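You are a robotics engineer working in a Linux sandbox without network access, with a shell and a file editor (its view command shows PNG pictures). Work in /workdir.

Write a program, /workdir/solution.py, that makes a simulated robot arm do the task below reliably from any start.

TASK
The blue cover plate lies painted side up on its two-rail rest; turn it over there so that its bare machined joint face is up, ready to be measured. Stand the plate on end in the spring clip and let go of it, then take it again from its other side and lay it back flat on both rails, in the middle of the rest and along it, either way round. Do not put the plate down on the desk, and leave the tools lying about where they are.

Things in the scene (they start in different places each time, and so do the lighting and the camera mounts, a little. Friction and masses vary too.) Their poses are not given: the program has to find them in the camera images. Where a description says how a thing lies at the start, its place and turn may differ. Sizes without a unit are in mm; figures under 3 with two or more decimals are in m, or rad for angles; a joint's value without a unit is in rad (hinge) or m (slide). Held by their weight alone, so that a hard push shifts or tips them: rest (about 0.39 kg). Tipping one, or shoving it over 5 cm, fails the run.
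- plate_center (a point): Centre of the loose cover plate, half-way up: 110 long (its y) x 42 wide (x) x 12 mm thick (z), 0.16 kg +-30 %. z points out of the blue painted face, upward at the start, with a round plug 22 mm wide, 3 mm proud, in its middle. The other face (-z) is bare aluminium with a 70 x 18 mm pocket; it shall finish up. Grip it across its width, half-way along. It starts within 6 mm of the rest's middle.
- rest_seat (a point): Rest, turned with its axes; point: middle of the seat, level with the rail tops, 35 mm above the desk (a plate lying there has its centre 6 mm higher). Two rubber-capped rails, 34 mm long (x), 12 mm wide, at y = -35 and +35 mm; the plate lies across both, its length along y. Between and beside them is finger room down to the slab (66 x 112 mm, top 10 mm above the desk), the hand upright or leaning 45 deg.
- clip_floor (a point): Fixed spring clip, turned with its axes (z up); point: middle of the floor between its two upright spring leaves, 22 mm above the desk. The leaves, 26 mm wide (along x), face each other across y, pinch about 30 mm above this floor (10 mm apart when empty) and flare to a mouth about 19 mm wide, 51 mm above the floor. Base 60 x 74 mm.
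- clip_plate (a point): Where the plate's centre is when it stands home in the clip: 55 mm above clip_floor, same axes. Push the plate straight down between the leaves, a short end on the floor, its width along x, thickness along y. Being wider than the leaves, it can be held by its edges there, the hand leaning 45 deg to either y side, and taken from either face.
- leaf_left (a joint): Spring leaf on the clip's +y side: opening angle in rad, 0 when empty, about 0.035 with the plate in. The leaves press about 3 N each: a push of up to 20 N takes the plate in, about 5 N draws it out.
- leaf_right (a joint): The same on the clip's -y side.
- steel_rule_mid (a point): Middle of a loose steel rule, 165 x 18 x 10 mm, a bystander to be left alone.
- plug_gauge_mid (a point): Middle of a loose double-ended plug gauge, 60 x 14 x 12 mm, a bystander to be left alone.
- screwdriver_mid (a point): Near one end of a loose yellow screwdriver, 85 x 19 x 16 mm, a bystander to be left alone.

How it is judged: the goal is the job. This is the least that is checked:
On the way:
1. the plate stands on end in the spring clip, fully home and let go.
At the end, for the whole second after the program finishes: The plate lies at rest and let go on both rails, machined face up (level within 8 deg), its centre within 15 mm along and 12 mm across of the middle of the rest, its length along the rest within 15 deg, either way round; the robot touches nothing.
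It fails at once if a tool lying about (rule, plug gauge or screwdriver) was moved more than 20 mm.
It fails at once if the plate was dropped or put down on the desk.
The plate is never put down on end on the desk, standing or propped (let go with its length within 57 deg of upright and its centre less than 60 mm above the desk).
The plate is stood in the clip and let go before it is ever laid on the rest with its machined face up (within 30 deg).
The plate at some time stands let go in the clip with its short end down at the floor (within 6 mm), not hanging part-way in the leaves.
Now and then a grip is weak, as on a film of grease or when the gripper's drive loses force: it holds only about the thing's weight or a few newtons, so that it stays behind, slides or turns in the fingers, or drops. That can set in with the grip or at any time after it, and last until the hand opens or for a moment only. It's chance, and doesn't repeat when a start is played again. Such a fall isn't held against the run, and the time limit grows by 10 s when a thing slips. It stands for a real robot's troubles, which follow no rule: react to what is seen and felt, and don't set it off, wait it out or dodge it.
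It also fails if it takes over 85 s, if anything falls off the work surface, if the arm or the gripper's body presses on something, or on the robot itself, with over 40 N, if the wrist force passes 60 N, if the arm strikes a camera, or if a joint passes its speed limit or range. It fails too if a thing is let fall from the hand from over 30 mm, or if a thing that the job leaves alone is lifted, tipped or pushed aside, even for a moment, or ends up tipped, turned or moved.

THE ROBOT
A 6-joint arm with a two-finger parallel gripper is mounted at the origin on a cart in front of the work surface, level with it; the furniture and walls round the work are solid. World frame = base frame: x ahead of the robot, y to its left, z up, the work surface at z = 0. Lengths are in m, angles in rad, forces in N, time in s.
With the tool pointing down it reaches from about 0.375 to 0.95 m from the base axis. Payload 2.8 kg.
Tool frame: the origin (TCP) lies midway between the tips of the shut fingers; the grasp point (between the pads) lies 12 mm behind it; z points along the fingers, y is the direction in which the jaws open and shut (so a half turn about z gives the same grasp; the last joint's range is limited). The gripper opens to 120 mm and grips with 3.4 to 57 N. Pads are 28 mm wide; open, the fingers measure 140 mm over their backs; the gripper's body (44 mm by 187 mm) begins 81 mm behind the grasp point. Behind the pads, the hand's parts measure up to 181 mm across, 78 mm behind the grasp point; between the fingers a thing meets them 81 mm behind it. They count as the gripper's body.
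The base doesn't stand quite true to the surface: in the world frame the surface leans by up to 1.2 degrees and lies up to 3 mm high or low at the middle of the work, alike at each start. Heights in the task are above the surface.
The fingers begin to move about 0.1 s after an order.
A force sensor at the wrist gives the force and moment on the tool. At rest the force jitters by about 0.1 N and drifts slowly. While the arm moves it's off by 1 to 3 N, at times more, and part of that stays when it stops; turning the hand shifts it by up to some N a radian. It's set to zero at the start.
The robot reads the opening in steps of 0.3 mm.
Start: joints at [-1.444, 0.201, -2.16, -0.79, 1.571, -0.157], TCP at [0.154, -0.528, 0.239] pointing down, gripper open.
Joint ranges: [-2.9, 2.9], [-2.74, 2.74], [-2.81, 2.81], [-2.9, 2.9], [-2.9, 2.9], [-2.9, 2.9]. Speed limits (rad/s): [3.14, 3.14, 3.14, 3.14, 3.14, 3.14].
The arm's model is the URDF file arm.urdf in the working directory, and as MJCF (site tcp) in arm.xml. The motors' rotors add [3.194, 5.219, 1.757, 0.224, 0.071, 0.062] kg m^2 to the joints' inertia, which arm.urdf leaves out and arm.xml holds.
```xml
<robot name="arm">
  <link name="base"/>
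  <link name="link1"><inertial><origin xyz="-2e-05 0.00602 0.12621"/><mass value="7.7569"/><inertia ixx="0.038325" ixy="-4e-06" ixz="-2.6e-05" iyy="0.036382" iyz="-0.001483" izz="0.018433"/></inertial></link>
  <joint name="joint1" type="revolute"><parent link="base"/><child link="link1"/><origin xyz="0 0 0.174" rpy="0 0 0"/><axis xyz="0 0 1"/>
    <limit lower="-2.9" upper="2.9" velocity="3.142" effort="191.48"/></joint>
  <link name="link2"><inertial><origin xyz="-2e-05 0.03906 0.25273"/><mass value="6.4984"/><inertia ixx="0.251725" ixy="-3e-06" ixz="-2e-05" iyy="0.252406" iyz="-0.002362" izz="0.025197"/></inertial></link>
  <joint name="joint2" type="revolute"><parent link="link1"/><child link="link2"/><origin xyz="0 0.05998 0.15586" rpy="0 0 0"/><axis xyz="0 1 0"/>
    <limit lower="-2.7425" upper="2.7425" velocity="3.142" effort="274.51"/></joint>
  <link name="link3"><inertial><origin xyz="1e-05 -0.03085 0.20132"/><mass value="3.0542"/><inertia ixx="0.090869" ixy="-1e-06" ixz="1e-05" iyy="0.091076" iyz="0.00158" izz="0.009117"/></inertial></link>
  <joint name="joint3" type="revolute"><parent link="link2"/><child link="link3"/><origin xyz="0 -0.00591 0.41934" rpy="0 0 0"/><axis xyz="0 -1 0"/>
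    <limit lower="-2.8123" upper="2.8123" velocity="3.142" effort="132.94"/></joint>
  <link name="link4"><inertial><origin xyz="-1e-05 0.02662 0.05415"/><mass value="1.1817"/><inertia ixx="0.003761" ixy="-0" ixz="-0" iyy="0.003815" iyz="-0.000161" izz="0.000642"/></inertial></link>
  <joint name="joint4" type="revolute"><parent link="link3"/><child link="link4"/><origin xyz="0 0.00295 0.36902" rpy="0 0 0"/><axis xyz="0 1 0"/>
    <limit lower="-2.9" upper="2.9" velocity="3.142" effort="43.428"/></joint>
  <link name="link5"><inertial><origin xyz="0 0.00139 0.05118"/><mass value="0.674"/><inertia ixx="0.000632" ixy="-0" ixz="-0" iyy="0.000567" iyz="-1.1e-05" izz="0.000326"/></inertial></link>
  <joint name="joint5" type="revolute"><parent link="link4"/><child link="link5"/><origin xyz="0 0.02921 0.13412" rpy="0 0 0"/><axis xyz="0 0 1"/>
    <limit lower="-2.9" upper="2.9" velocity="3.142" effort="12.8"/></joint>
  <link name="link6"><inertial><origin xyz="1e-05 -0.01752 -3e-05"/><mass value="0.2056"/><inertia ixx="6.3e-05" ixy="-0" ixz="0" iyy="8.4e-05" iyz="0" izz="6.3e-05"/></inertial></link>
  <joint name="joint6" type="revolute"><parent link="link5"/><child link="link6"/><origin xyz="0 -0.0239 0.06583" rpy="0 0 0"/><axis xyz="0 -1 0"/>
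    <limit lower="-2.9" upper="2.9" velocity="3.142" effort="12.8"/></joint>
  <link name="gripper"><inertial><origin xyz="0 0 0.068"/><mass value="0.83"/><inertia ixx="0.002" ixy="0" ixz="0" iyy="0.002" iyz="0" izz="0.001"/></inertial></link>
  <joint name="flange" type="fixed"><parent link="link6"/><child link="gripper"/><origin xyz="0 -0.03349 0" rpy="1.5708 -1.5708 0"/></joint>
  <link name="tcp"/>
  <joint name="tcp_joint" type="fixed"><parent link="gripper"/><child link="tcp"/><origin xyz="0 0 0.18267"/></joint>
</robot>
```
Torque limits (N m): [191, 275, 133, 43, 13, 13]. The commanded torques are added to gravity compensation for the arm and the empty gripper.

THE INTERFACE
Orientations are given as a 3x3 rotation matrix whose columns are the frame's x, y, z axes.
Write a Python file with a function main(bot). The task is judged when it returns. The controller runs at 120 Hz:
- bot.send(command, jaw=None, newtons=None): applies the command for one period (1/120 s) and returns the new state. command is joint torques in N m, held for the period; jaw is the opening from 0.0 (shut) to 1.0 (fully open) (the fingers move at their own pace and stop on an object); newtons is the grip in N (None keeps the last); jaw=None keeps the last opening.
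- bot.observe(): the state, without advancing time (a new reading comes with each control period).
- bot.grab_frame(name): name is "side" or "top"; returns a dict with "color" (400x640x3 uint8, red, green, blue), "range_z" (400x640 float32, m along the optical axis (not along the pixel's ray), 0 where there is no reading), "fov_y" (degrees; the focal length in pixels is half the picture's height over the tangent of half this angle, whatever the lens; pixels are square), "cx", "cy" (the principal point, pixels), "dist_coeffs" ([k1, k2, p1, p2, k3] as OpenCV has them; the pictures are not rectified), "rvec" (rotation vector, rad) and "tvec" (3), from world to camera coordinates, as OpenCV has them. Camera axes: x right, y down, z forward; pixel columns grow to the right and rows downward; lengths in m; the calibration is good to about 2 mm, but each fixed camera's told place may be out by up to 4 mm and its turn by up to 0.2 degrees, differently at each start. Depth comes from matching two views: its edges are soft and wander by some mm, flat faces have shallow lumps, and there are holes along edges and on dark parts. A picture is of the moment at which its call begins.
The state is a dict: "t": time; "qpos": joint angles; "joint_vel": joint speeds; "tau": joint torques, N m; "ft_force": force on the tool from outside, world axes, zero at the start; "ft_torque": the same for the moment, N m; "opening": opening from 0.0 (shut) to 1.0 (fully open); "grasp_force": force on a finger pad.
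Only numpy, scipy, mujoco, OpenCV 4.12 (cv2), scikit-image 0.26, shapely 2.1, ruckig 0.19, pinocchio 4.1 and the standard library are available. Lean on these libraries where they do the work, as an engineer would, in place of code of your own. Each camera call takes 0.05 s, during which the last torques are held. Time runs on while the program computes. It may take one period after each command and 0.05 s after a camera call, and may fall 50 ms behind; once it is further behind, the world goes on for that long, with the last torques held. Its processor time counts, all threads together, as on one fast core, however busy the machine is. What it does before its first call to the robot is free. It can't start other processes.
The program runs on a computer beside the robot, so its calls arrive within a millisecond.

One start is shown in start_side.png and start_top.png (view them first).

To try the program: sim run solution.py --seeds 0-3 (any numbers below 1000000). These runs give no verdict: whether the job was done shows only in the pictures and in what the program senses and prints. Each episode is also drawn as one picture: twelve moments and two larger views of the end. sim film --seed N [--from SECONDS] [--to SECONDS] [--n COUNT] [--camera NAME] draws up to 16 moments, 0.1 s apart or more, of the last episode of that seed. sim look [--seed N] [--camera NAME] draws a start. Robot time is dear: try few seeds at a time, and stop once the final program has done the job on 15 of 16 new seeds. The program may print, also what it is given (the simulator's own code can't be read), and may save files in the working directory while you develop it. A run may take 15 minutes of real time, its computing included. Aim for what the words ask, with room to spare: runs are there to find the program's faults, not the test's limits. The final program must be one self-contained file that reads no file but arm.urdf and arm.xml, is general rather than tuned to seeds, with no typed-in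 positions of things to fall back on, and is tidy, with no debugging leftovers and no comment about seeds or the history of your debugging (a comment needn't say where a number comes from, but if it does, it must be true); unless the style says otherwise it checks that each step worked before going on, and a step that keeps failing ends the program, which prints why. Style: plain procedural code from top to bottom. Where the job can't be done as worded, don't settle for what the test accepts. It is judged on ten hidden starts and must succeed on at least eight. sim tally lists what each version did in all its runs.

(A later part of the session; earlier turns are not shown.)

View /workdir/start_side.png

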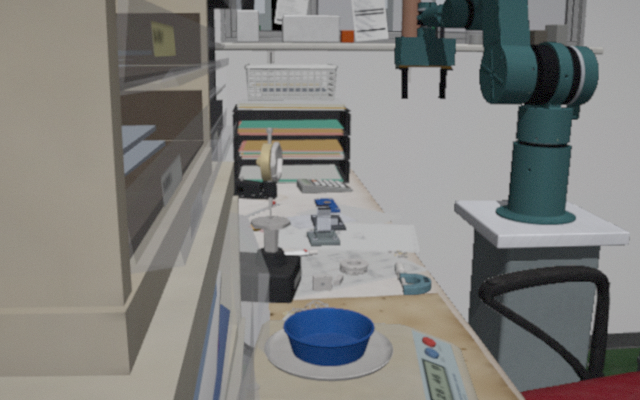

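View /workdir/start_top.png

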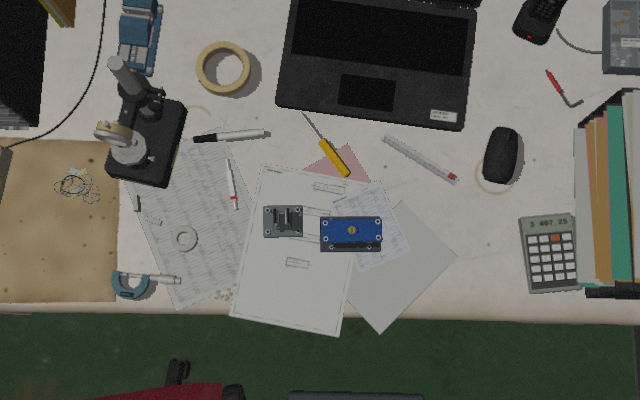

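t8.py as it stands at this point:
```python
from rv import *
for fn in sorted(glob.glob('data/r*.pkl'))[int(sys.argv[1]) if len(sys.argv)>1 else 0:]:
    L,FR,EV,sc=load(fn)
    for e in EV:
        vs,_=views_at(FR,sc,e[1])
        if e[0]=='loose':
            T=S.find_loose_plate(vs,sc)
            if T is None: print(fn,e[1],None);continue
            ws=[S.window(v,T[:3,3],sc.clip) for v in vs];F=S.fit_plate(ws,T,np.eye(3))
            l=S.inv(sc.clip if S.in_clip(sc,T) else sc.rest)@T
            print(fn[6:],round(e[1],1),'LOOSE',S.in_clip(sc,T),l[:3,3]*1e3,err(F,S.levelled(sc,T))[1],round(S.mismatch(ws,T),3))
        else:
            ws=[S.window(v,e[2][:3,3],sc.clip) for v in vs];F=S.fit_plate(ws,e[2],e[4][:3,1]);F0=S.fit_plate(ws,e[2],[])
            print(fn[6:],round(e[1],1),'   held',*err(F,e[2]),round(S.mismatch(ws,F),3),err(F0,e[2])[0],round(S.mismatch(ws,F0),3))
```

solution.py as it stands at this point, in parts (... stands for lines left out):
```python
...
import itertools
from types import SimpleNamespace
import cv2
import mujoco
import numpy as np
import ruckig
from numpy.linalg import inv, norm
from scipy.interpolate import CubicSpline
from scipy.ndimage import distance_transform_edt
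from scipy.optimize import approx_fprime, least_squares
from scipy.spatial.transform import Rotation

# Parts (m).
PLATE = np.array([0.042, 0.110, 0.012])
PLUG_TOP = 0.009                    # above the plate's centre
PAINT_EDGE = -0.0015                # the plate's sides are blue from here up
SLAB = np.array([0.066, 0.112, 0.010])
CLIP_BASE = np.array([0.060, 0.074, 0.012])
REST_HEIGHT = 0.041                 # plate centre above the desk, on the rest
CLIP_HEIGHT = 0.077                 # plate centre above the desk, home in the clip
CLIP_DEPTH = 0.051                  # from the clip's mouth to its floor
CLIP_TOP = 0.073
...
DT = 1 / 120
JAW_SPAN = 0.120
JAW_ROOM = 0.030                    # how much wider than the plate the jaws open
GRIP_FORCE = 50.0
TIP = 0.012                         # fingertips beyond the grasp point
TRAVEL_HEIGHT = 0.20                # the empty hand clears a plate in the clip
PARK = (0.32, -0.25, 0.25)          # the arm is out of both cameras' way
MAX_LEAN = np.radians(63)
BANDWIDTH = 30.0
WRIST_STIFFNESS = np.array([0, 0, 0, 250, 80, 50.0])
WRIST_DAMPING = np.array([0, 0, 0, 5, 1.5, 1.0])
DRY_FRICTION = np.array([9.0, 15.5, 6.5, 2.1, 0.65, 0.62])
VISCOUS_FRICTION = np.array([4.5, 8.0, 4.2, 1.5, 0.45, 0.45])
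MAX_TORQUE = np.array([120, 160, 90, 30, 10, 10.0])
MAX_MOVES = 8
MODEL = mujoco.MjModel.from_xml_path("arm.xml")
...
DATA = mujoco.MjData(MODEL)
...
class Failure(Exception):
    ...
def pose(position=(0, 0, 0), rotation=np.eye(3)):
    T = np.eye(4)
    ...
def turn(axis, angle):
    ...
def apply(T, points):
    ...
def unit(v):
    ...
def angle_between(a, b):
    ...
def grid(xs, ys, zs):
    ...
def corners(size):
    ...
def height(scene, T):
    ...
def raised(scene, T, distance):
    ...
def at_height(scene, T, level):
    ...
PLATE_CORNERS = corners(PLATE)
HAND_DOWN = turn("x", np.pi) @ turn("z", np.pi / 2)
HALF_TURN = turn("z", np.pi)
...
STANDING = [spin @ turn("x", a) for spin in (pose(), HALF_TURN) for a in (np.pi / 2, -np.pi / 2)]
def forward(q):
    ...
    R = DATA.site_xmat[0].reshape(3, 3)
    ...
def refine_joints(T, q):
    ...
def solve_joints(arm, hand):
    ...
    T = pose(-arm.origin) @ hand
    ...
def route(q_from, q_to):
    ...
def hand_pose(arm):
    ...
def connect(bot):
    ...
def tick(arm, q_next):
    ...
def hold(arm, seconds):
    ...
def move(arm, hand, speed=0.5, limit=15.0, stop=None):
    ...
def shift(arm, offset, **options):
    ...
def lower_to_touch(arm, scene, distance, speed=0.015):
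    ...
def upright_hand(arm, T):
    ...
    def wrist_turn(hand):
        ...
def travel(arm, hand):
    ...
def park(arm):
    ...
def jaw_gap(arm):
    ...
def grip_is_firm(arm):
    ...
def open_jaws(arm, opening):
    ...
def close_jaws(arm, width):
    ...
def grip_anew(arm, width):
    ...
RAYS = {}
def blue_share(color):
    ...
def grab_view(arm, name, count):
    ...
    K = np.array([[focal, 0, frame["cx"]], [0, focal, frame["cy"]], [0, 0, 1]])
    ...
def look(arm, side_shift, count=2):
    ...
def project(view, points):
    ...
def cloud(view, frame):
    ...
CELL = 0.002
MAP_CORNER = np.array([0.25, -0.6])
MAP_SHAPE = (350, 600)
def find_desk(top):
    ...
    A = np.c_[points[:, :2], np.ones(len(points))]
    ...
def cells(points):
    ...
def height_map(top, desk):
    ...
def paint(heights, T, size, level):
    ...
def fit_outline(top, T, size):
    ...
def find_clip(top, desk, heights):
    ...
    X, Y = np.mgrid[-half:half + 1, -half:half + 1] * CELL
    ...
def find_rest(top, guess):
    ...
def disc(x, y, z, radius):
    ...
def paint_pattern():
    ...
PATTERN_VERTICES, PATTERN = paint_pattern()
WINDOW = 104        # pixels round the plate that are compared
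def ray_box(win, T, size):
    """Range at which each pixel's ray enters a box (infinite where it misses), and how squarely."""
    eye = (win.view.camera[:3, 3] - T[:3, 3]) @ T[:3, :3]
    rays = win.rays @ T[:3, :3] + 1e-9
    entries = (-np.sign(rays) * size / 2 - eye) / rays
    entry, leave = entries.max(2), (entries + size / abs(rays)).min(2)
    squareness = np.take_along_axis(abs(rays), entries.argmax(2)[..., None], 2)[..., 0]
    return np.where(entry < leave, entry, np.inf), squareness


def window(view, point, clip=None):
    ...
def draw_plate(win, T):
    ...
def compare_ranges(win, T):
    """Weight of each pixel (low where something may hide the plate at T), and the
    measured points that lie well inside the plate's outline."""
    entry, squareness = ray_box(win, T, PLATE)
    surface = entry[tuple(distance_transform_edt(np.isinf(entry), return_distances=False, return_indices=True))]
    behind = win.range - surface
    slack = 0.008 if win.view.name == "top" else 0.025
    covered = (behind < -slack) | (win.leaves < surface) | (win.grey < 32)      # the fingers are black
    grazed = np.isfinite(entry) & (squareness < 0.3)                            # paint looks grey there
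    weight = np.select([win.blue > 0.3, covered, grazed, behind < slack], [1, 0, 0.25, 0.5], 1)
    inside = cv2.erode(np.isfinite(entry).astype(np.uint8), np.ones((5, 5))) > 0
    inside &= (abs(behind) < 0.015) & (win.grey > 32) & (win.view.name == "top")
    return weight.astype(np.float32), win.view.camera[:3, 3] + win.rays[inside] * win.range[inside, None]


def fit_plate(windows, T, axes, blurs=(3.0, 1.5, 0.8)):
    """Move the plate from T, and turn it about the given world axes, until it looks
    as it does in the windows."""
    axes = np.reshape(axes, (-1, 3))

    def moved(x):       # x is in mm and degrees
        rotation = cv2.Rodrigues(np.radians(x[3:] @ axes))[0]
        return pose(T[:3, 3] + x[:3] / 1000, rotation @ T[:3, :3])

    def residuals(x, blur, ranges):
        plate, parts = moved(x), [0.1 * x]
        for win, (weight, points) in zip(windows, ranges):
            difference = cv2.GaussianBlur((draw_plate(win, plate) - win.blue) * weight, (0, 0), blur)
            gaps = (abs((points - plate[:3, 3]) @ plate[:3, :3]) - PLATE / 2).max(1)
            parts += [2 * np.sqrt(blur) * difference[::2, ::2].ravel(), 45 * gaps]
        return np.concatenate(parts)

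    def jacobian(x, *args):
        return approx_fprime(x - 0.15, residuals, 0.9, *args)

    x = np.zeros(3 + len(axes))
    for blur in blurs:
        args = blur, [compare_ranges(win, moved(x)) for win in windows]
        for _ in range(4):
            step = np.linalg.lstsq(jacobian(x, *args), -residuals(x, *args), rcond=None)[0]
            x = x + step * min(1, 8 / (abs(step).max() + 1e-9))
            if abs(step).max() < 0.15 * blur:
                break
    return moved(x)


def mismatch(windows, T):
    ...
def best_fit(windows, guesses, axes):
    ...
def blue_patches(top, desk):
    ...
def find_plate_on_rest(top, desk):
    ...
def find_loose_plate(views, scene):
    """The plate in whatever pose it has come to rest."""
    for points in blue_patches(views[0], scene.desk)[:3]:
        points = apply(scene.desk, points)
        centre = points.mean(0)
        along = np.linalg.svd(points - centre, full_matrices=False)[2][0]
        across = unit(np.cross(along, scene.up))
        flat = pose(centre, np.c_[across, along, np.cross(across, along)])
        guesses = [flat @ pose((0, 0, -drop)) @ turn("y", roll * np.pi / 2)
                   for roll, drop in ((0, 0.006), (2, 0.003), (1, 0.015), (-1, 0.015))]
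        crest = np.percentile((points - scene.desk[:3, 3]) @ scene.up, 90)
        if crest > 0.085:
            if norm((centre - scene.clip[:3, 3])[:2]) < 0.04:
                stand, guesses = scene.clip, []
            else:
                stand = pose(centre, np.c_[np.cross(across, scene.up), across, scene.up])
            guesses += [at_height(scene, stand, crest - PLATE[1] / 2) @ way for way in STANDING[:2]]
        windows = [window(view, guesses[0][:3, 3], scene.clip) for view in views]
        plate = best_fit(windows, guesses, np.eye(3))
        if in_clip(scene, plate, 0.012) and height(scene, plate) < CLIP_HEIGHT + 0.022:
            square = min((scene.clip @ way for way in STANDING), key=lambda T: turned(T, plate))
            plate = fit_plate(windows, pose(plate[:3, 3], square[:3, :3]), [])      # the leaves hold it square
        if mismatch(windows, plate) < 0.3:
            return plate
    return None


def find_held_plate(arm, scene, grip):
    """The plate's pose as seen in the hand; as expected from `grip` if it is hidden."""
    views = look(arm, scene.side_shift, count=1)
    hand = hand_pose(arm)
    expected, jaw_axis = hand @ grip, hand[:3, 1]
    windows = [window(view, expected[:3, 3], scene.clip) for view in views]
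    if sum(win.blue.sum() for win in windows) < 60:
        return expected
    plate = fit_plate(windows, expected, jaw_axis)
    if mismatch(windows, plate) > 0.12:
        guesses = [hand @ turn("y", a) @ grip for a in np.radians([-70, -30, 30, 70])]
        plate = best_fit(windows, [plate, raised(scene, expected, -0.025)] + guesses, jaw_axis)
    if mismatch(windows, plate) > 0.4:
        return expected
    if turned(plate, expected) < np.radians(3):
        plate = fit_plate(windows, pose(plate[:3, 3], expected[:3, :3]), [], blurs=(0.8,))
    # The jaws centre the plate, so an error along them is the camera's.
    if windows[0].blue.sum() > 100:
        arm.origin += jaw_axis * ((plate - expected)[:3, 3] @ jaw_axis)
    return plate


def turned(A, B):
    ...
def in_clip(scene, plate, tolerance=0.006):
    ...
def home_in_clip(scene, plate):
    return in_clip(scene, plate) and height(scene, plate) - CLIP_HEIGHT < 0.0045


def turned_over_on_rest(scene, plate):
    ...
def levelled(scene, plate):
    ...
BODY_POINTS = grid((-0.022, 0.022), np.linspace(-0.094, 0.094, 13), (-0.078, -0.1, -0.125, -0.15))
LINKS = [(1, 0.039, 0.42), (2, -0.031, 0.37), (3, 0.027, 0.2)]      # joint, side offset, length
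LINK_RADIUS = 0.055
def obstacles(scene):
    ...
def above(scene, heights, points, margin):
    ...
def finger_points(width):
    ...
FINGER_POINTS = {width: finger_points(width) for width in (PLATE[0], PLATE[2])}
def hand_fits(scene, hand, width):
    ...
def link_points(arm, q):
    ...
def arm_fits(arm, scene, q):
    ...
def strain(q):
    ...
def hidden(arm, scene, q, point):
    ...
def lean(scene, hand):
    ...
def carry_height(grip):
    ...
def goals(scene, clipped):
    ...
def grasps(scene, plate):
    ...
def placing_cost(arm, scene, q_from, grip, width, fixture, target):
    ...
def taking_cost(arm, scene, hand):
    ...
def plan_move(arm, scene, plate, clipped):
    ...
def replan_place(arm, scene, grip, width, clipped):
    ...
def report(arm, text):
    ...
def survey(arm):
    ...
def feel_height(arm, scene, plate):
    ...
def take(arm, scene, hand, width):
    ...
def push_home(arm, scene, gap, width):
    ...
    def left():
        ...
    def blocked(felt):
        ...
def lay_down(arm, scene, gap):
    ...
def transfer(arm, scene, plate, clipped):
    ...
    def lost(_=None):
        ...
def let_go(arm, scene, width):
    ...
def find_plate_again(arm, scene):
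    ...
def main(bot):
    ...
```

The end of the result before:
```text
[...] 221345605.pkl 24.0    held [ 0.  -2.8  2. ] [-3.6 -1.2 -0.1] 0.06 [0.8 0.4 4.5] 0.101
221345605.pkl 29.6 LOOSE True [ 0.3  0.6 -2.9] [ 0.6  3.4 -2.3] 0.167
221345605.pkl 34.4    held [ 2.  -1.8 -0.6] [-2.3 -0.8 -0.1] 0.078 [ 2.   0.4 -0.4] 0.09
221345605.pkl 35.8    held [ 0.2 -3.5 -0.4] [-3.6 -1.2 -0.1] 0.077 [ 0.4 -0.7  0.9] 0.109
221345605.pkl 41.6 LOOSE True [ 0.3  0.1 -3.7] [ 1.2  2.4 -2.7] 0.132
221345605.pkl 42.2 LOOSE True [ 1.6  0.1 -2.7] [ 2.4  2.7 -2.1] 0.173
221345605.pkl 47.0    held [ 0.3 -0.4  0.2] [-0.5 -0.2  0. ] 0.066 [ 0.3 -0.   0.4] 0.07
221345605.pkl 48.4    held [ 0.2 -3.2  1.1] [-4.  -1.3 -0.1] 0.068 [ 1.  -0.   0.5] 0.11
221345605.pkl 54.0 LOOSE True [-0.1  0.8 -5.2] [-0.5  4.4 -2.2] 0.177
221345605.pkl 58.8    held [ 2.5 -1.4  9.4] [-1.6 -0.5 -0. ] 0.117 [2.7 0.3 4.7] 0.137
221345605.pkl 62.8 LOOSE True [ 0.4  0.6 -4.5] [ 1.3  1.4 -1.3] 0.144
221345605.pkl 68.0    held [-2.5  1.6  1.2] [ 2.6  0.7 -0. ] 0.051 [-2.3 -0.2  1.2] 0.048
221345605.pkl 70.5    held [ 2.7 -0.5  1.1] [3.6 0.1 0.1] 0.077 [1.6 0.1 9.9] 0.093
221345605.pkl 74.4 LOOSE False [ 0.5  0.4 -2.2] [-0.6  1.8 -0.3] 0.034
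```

```bash
cd /workdir; python - <<'E'
s=open('solution.py').read()
s=s.replace('''(infinite where it misses), and how squarely."""''','''(infinite where it misses), and
    whether it does so at a graze through one of the four narrow sides."""''')
s=s.replace("""    squareness = np.take_along_axis(abs(rays), entries.argmax(2)[..., None], 2)[..., 0]
    return np.where(entry < leave, entry, np.inf), squareness
""","""    grazing = ((entries == entry[..., None]) & (abs(rays) < 0.3))[..., :2].any(2)
    return np.where(entry < leave, entry, np.inf), grazing & (entry < leave)
""")
s=s.replace("    entry, squareness = ray_box(win, T, PLATE)\n","    entry, grazed = ray_box(win, T, PLATE)      # the paint looks grey at a graze\n")
s=s.replace("    grazed = np.isfinite(entry) & (squareness < 0.3)                            # paint looks grey there\n","")
a=s.index("    def jacobian(x");b=s.index("    return moved(x)\n\n\ndef mismatch")
s=s[:a]+'''    def jacobian(x, *args):     # central differences, wide enough to move the drawn outline
        return np.stack([residuals(x + d, *args) - residuals(x - d, *args) for d in 0.5 * np.eye(len(x))], 1)

    x = np.zeros(3 + len(axes))
    for blur in blurs:
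        args = blur, [compare_ranges(win, moved(x)) for win in windows]
        start = x
        x = start + least_squares(lambda dx: residuals(start + dx, *args), np.zeros(len(x)),
                                  lambda dx: jacobian(start + dx, *args),
                                  x_scale=2 * blur, ftol=0.02, max_nfev=6).x
'''+s[b:]
s=s.replace("import approx_fprime, least_squares","import least_squares")
s=s.replace("[])      # the leaves hold it square\n","[])      # the leaves hold it square\n            plate = at_height(scene, plate, max(height(scene, plate), CLIP_HEIGHT))\n")
s=s.replace("CLIP_HEIGHT < 0.0045","CLIP_HEIGHT < 0.0035")
a=s.index("    plate = fit_plate(windows, expected, jaw_axis)");b=s.index("    # The jaws centre the plate")
s=s[:a]+'''    unturned = fit_plate(windows, expected, [])
    plate = fit_plate(windows, unturned, jaw_axis)
    if mismatch(windows, plate) > 0.15:
        guesses = [hand @ turn("y", a) @ grip for a in np.radians([-70, -30, 30, 70])]
        plate = best_fit(windows, [plate, raised(scene, expected, -0.025)] + guesses, jaw_axis)
    misfit = mismatch(windows, plate)
    if misfit > 0.4:
        return expected
    if misfit > 0.8 * mismatch(windows, unturned) - 0.005:
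        plate = unturned
    elif turned(plate, expected) < np.radians(2.5):
        plate = fit_plate(windows, pose(plate[:3, 3], expected[:3, :3]), [], blurs=(1.5, 0.8))
'''+s[b:]
open('solution.py','w').write(s)
E
sed -i 's/F=S.fit_plate(ws,e\[2\],e\[4\]\[:3,1\]);F0=S.fit_plate(ws,e\[2\],\[\])/F0=S.fit_plate(ws,e[2],[]);F=S.fit_plate(ws,F0,e[4][:3,1])/' t8.py
time OMP_NUM_THREADS=1 python t8.py;  OMP_NUM_THREADS=1 python t4.py | awk '{print substr($0,1,62), substr($0,length($0)-14)}' | head -14
```

```text
221052945.pkl 9.8    held [ 2.5  0.  -0.1] [ 0.9 -0.   0. ] 0.007 [ 2.4 -0.  -0. ] 0.007
221052945.pkl 12.1    held [-0.1 -0.1 -0.8] [-0.4 -0.1 -0. ] 0.076 [-0.2  0.2 -0.5] 0.075
221052945.pkl 17.3 LOOSE True [ 1.4 -1.  -0. ] [-0.2 -0.4 -1.7] 0.093
221052945.pkl 22.2    held [ 0.7 -0.2  2. ] [-0.1 -0.  -0. ] 0.048 [ 0.7 -0.1  1.3] 0.046
221052945.pkl 24.8    held [ 0.  -0.4 -0. ] [0. 0. 0.] 0.023 [ 0.  -0.4 -0. ] 0.023
221052945.pkl 29.1 LOOSE False [ 1.1  0.9 -1.3] [ 0.3  1.4 -0. ] 0.027
221053295.pkl 10.1    held [-1.1  0.1  0.5] [0.8 0.2 0. ] 0.06 [-1.2  0.1  0.5] 0.059
221053295.pkl 12.5    held [-0.3 -3.1 -0.3] [-0.  0. -0.] 0.014 [-0.3 -3.1 -0.3] 0.014
221053295.pkl 18.2 LOOSE True [0.5 1.  0. ] [-0.2  0.  -1.4] 0.036
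221053295.pkl 23.5    held [-0.5  0.3  1.8] [ 0. -0.  0.] 0.007 [-0.5  0.3  1.9] 0.007
221053295.pkl 26.1    held [ 1.3 -1.1  0.3] [0. 0. 0.] 0.018 [ 1.2 -1.1  0.3] 0.018
221053295.pkl 30.1 LOOSE False [ 0.1  0.2 -1.4] [-0.9  1.  -0.6] 0.031
221054204.pkl 9.9    held [-1.9  0.1  1.2] [-0.2 -0.1 -0. ] 0.015 [-1.9  0.2  1.2] 0.015
221054204.pkl 12.3    held [-1.4  4.1 -7. ] [-0.6 -0.1 -0. ] 0.018 [-0.6  4.6 -6.4] 0.023
221054204.pkl 17.9 LOOSE True [1.3 0.3 0. ] [-0. -0.  0.] 0.036
221054204.pkl 23.2    held [ 0.9  0.9 -1.3] [0.4 0.  0. ] 0.008 [ 0.6  0.6 -1.2] 0.01
221054204.pkl 25.8    held [-1.3  2.9  1.4] [-0.9 -0.4 -0. ] 0.031 [-1.3  3.   1.2] 0.03
221054204.pkl 29.9 LOOSE False [ 0.4  0.3 -0.8] [-0.3 -2.5 -0.3] 0.023
221066809.pkl 10.2    held [3.1 0.  0.6] [ 0.9 -0.1  0. ] 0.007 [ 3.1 -0.1  0.5] 0.008
221066809.pkl 12.5    held [-0.   1.2 -2.6] [ 0. -0.  0.] 0.024 [-0.   1.2 -2.6] 0.024
221066809.pkl 17.7 LOOSE True [ 0.1 -0.  -0. ] [ 0.5 -0.1  0. ] 0.028
221066809.pkl 23.4    held [-0.7 -0.9 -8.7] [ 0.3 -0.   0. ] 0.025 [-0.8 -1.1 -8.4] 0.022
221066809.pkl 28.2 LOOSE True [ 0.5 -0.   0. ] [ 0.5 -0.9 -0.1] 0.029
221066809.pkl 33.3    held [ 0.4  0.3 -2.1] [ 0.2 -0.   0. ] 0.014 [ 0.4  0.3 -2. ] 0.015
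221066809.pkl 36.1    held [-0.1  3.5  0.7] [ 0.1 -0.   0. ] 0.02 [-0.1  3.5  0.6] 0.019
221066809.pkl 40.5 LOOSE False [ 0.4  0.2 -1. ] [ 0.6 -1.9 -0.3] 0.027
221179206.pkl 9.6    held [-3.8  0.3  0.1] [-0.  0. -0.] 0.007 [-3.7  0.4 -0. ] 0.007
221179206.pkl 11.9    held [ 0.3  0.5 -1.1] [ 0.5 -0.   0. ] 0.01 [ 0.2  0.2 -0.8] 0.012
221179206.pkl 17.1 LOOSE True [ 1.1 -0.3  0. ] [ 0.1 -0.3 -1.5] 0.017
221179206.pkl 22.1    held [-0.1  0.3  1. ] [ 0.7 -0.   0. ] 0.011 [-0.1 -0.1  1.5] 0.012
221179206.pkl 25.9 LOOSE False [  20.1 -138.6  -33.4] [ 0.2 -3.8  0.3] 0.033
221179206.pkl 30.5    held [-1.3  0.4  1.4] [-0.6  0.1 -0. ] 0.1 [-1.1  0.5  1.1] 0.114
221179206.pkl 33.1    held [-0.7 -0.2  1.5] [-0.3  0.  -0. ] 0.092 [-0.9 -0.4  1.5] 0.096
221179206.pkl 37.4 LOOSE False [ 0.1  0.3 -0.7] [ 0.1 -2.9  0.2] 0.016
221181751.pkl 9.6    held [-1.6  0.3  0.1] [1.1 0.  0. ] 0.008 [-1.6  0.2  0.1] 0.009
221181751.pkl 14.1 LOOSE False [-55.8  94.1 -33.7] [-0.5 -3.9  0. ] 0.024
221181751.pkl 19.0    held [-0.2 -0.1 -0.2] [ 0.5 -0.2  0. ] 0.016 [-0.2 -0.2 -0. ] 0.014
221181751.pkl 21.5    held [-0.4 -0.6  0.2] [-0.8  0.1 -0. ] 0.026 [-0.3  0.   0.4] 0.027
221181751.pkl 27.0 LOOSE True [2.4 0.4 0. ] [-0.5 -0.2 -2.2] 0.026
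221181751.pkl 32.2    held [ 0.2 -0.6  1.3] [-0.4  0.  -0. ] 0.024 [ 0.2 -0.4  1.4] 0.024
221181751.pkl 34.8    held [-0.   1.4  0.2] [-0.7 -0.  -0. ] 0.011 [-0.   1.1  0. ] 0.013
221181751.pkl 38.9 LOOSE False [ 0.2 -0.5 -1.3] [-0.9 -1.5 -0. ] 0.019
221184391.pkl 10.2    held [0.2 0.5 0.5] [0.7 0.  0. ] 0.005 [0.2 0.3 0.7] 0.006
221184391.pkl 12.5    held [-0.6 -2.8  1.1] [-2.2 -0.2 -0. ] 0.027 [-0.5 -0.9  0.8] 0.039
221184391.pkl 17.7 LOOSE True [ 0.6 -0.6  0. ] [-1.1  0.7 -2.4] 0.073
221184391.pkl 22.6    held [ 0.5 -2.4  0.3] [-2.1 -0.1 -0. ] 0.022 [ 0.6 -0.4  0.5] 0.037
221184391.pkl 26.1 LOOSE True [ 0.5 -3.  29.3] [-0.8  0.1  0.5] 0.079
221184391.pkl 30.9    held [-0.1 -3.9  2.4] [-3.6  0.1 -0.2] 0.025 [-0.2 -0.6  3.1] 0.063
221184391.pkl 33.5    held [ 0.1 -2.9  1. ] [-0.7 -0.1 -0. ] 0.016 [ 0.2 -2.8  0.4] 0.017
221184391.pkl 37.5 LOOSE False [ 0.7  0.1 -0.7] [ 0.4 -1.3 -0.4] 0.034
221345605.pkl 9.4    held [ 1.7  0.1 -0. ] [ 0.2 -0.   0. ] 0.006 [ 1.6  0.  -0. ] 0.006
221345605.pkl 11.8    held [-1.   1.5 -1.6] [1.6 0.5 0. ] 0.092 [-1.   0.3 -0.8] 0.094
221345605.pkl 17.2 LOOSE True [-0.3  0.5  0. ] [ 1.1  1.8 -4.5] 0.162
221345605.pkl 22.6    held [-0.5 -1.   1.5] [-1.2 -0.4  0. ] 0.054 [-0.3  0.   0.8] 0.063
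221345605.pkl 24.0    held [-0.2 -2.7  3.4] [-3.6 -1.2 -0.1] 0.057 [ 0.2 -0.1  2.9] 0.099
221345605.pkl 29.6 LOOSE True [-0.4  0.3 -0. ] [ 0.9  2.8 -2.2] 0.172
221345605.pkl 34.4    held [ 0.9 -0.8  0.3] [-0.8 -0.3 -0. ] 0.081 [ 1.4 -0.  -0.6] 0.087
221345605.pkl 35.8    held [-0.2 -3.7 -0.3] [-3.7 -1.2 -0.1] 0.077 [ 0.  -1.3 -0.2] 0.108
221345605.pkl 41.6 LOOSE True [-0.1  0.1  0. ] [ 0.7  0.1 -3.9] 0.14
221345605.pkl 42.2 LOOSE True [-0.8 -0.   0. ] [ 0.8  2.4 -4.5] 0.195
221345605.pkl 47.0    held [ 0.5 -2.7  0.9] [-3.2 -1.   0.1] 0.048 [ 0.4 -0.1  0.7] 0.073
221345605.pkl 48.4    held [-0.1 -3.3  1. ] [-3.9 -1.3 -0.1] 0.069 [ 0.2 -0.6  1.3] 0.109
221345605.pkl 54.0 LOOSE True [-0.1  0.9  0. ] [ 0.   2.1 -3.8] 0.184
221345605.pkl 58.8    held [ 2.5 -2.7  3.6] [-3.1 -1.  -0.1] 0.097 [2.9 0.4 3.8] 0.146
221345605.pkl 62.8 LOOSE True [0.5 0.7 0. ] [ 0.7  1.1 -2.5] 0.146
221345605.pkl 68.0    held [-2.6  0.1  1.3] [ 0.8  0.2 -0. ] 0.047 [-2.6 -0.3  1.2] 0.048
221345605.pkl 70.5    held [1.9 0.3 7.4] [5.5 0.1 0.1] 0.075 [ 2.3 -0.2  3.8] 0.103
221345605.pkl 74.4 LOOSE False [ 0.5  0.2 -2.1] [-1.   2.6 -0.8] 0.035
[-3.2 -0.4  2.4] [0.1 0.1 0. ] [ 0.6 -3.  -0.3] 0.007 ['clip 4 ] [0.5 0.8 0.5]
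[-3.6 -2.2 10.4] [-0.  0.  0.] [ 0.9  1.3 -0.1] 0.008 ['clip 4 ] [0.5 0.7 0.4]
[-0.3 -0.5  2.2] [-0.1 -0.2 -0.5] [-1.8  2.4 -0.3] 0.005 ['cli ] [0.4 0.8 0.5]
[ 2.  -1.6  5.7] [-0.1  0.1  0.1] [1.2 0.7 0.1] 0.004 ['clip 4 ] [0.4 0.8 0.4]
[-6.7  1.  -1.1] [-0.  -0.1 -0. ] [ 0.3  0.7 -0. ] 0.004 ['cli ] [0.4 0.8 0.4]
[ 1.1 -1.8  6.5] [-0.1  0.  -0.4] [0.6 1.3 0.1] 0.007 ['clip 4 ] [0.4 0.8 0.4]
[-1.4  0.1 -0. ] [-0.1  0.  -0.4] [-0.5  0.9  0.1] 0.004 ['cli ] [0.4 0.8 0.4]
[-0.7  0.3 -1. ] [-0.1 -0.1 -0.6] [-0.4  0.8 -0.7] 0.004 ['cli ] [0.4 0.8 0.4]
[-13.6   1.8   1. ] [-0.1 -0.1 -0.3] [0.3 0.1 0.1] 0.006 ['cli ] [0.4 0.8 0.5]
[-1.1 -0.1  0.7] [-0.1  0.  -0.3] [0.3 1.5 0.1] 0.007 ['clip 4 ] [0.4 0.8 0.4]
[-3.4 -2.6 13.5] [0.1 0.2 0.3] [ 1.  -0.5 -0.2] 0.007 ['clip 4 ] [0.4 0.8 0.4]
[-0.4  1.7 -6.2] [0.  0.1 0.1] [ 1.1 -3.5 -0. ] 0.004 ['clip 4 ] [0.4 0.8 0.4]
[-3.8  0.1  1.7] [ 0.  -0.1 -0.5] [ 0.6 -0.3  0. ] 0.005 ['cli ] [0.4 0.8 0.4]
[-4.1 -0.2  2.1] [ 0.1 -0.  -0.7] [-1.2  0.2 -0.3] 0.008 ['cli ] [0.4 0.7 0.4]

real	0m34.015s
user	0m33.687s
sys	0m0.304s
```

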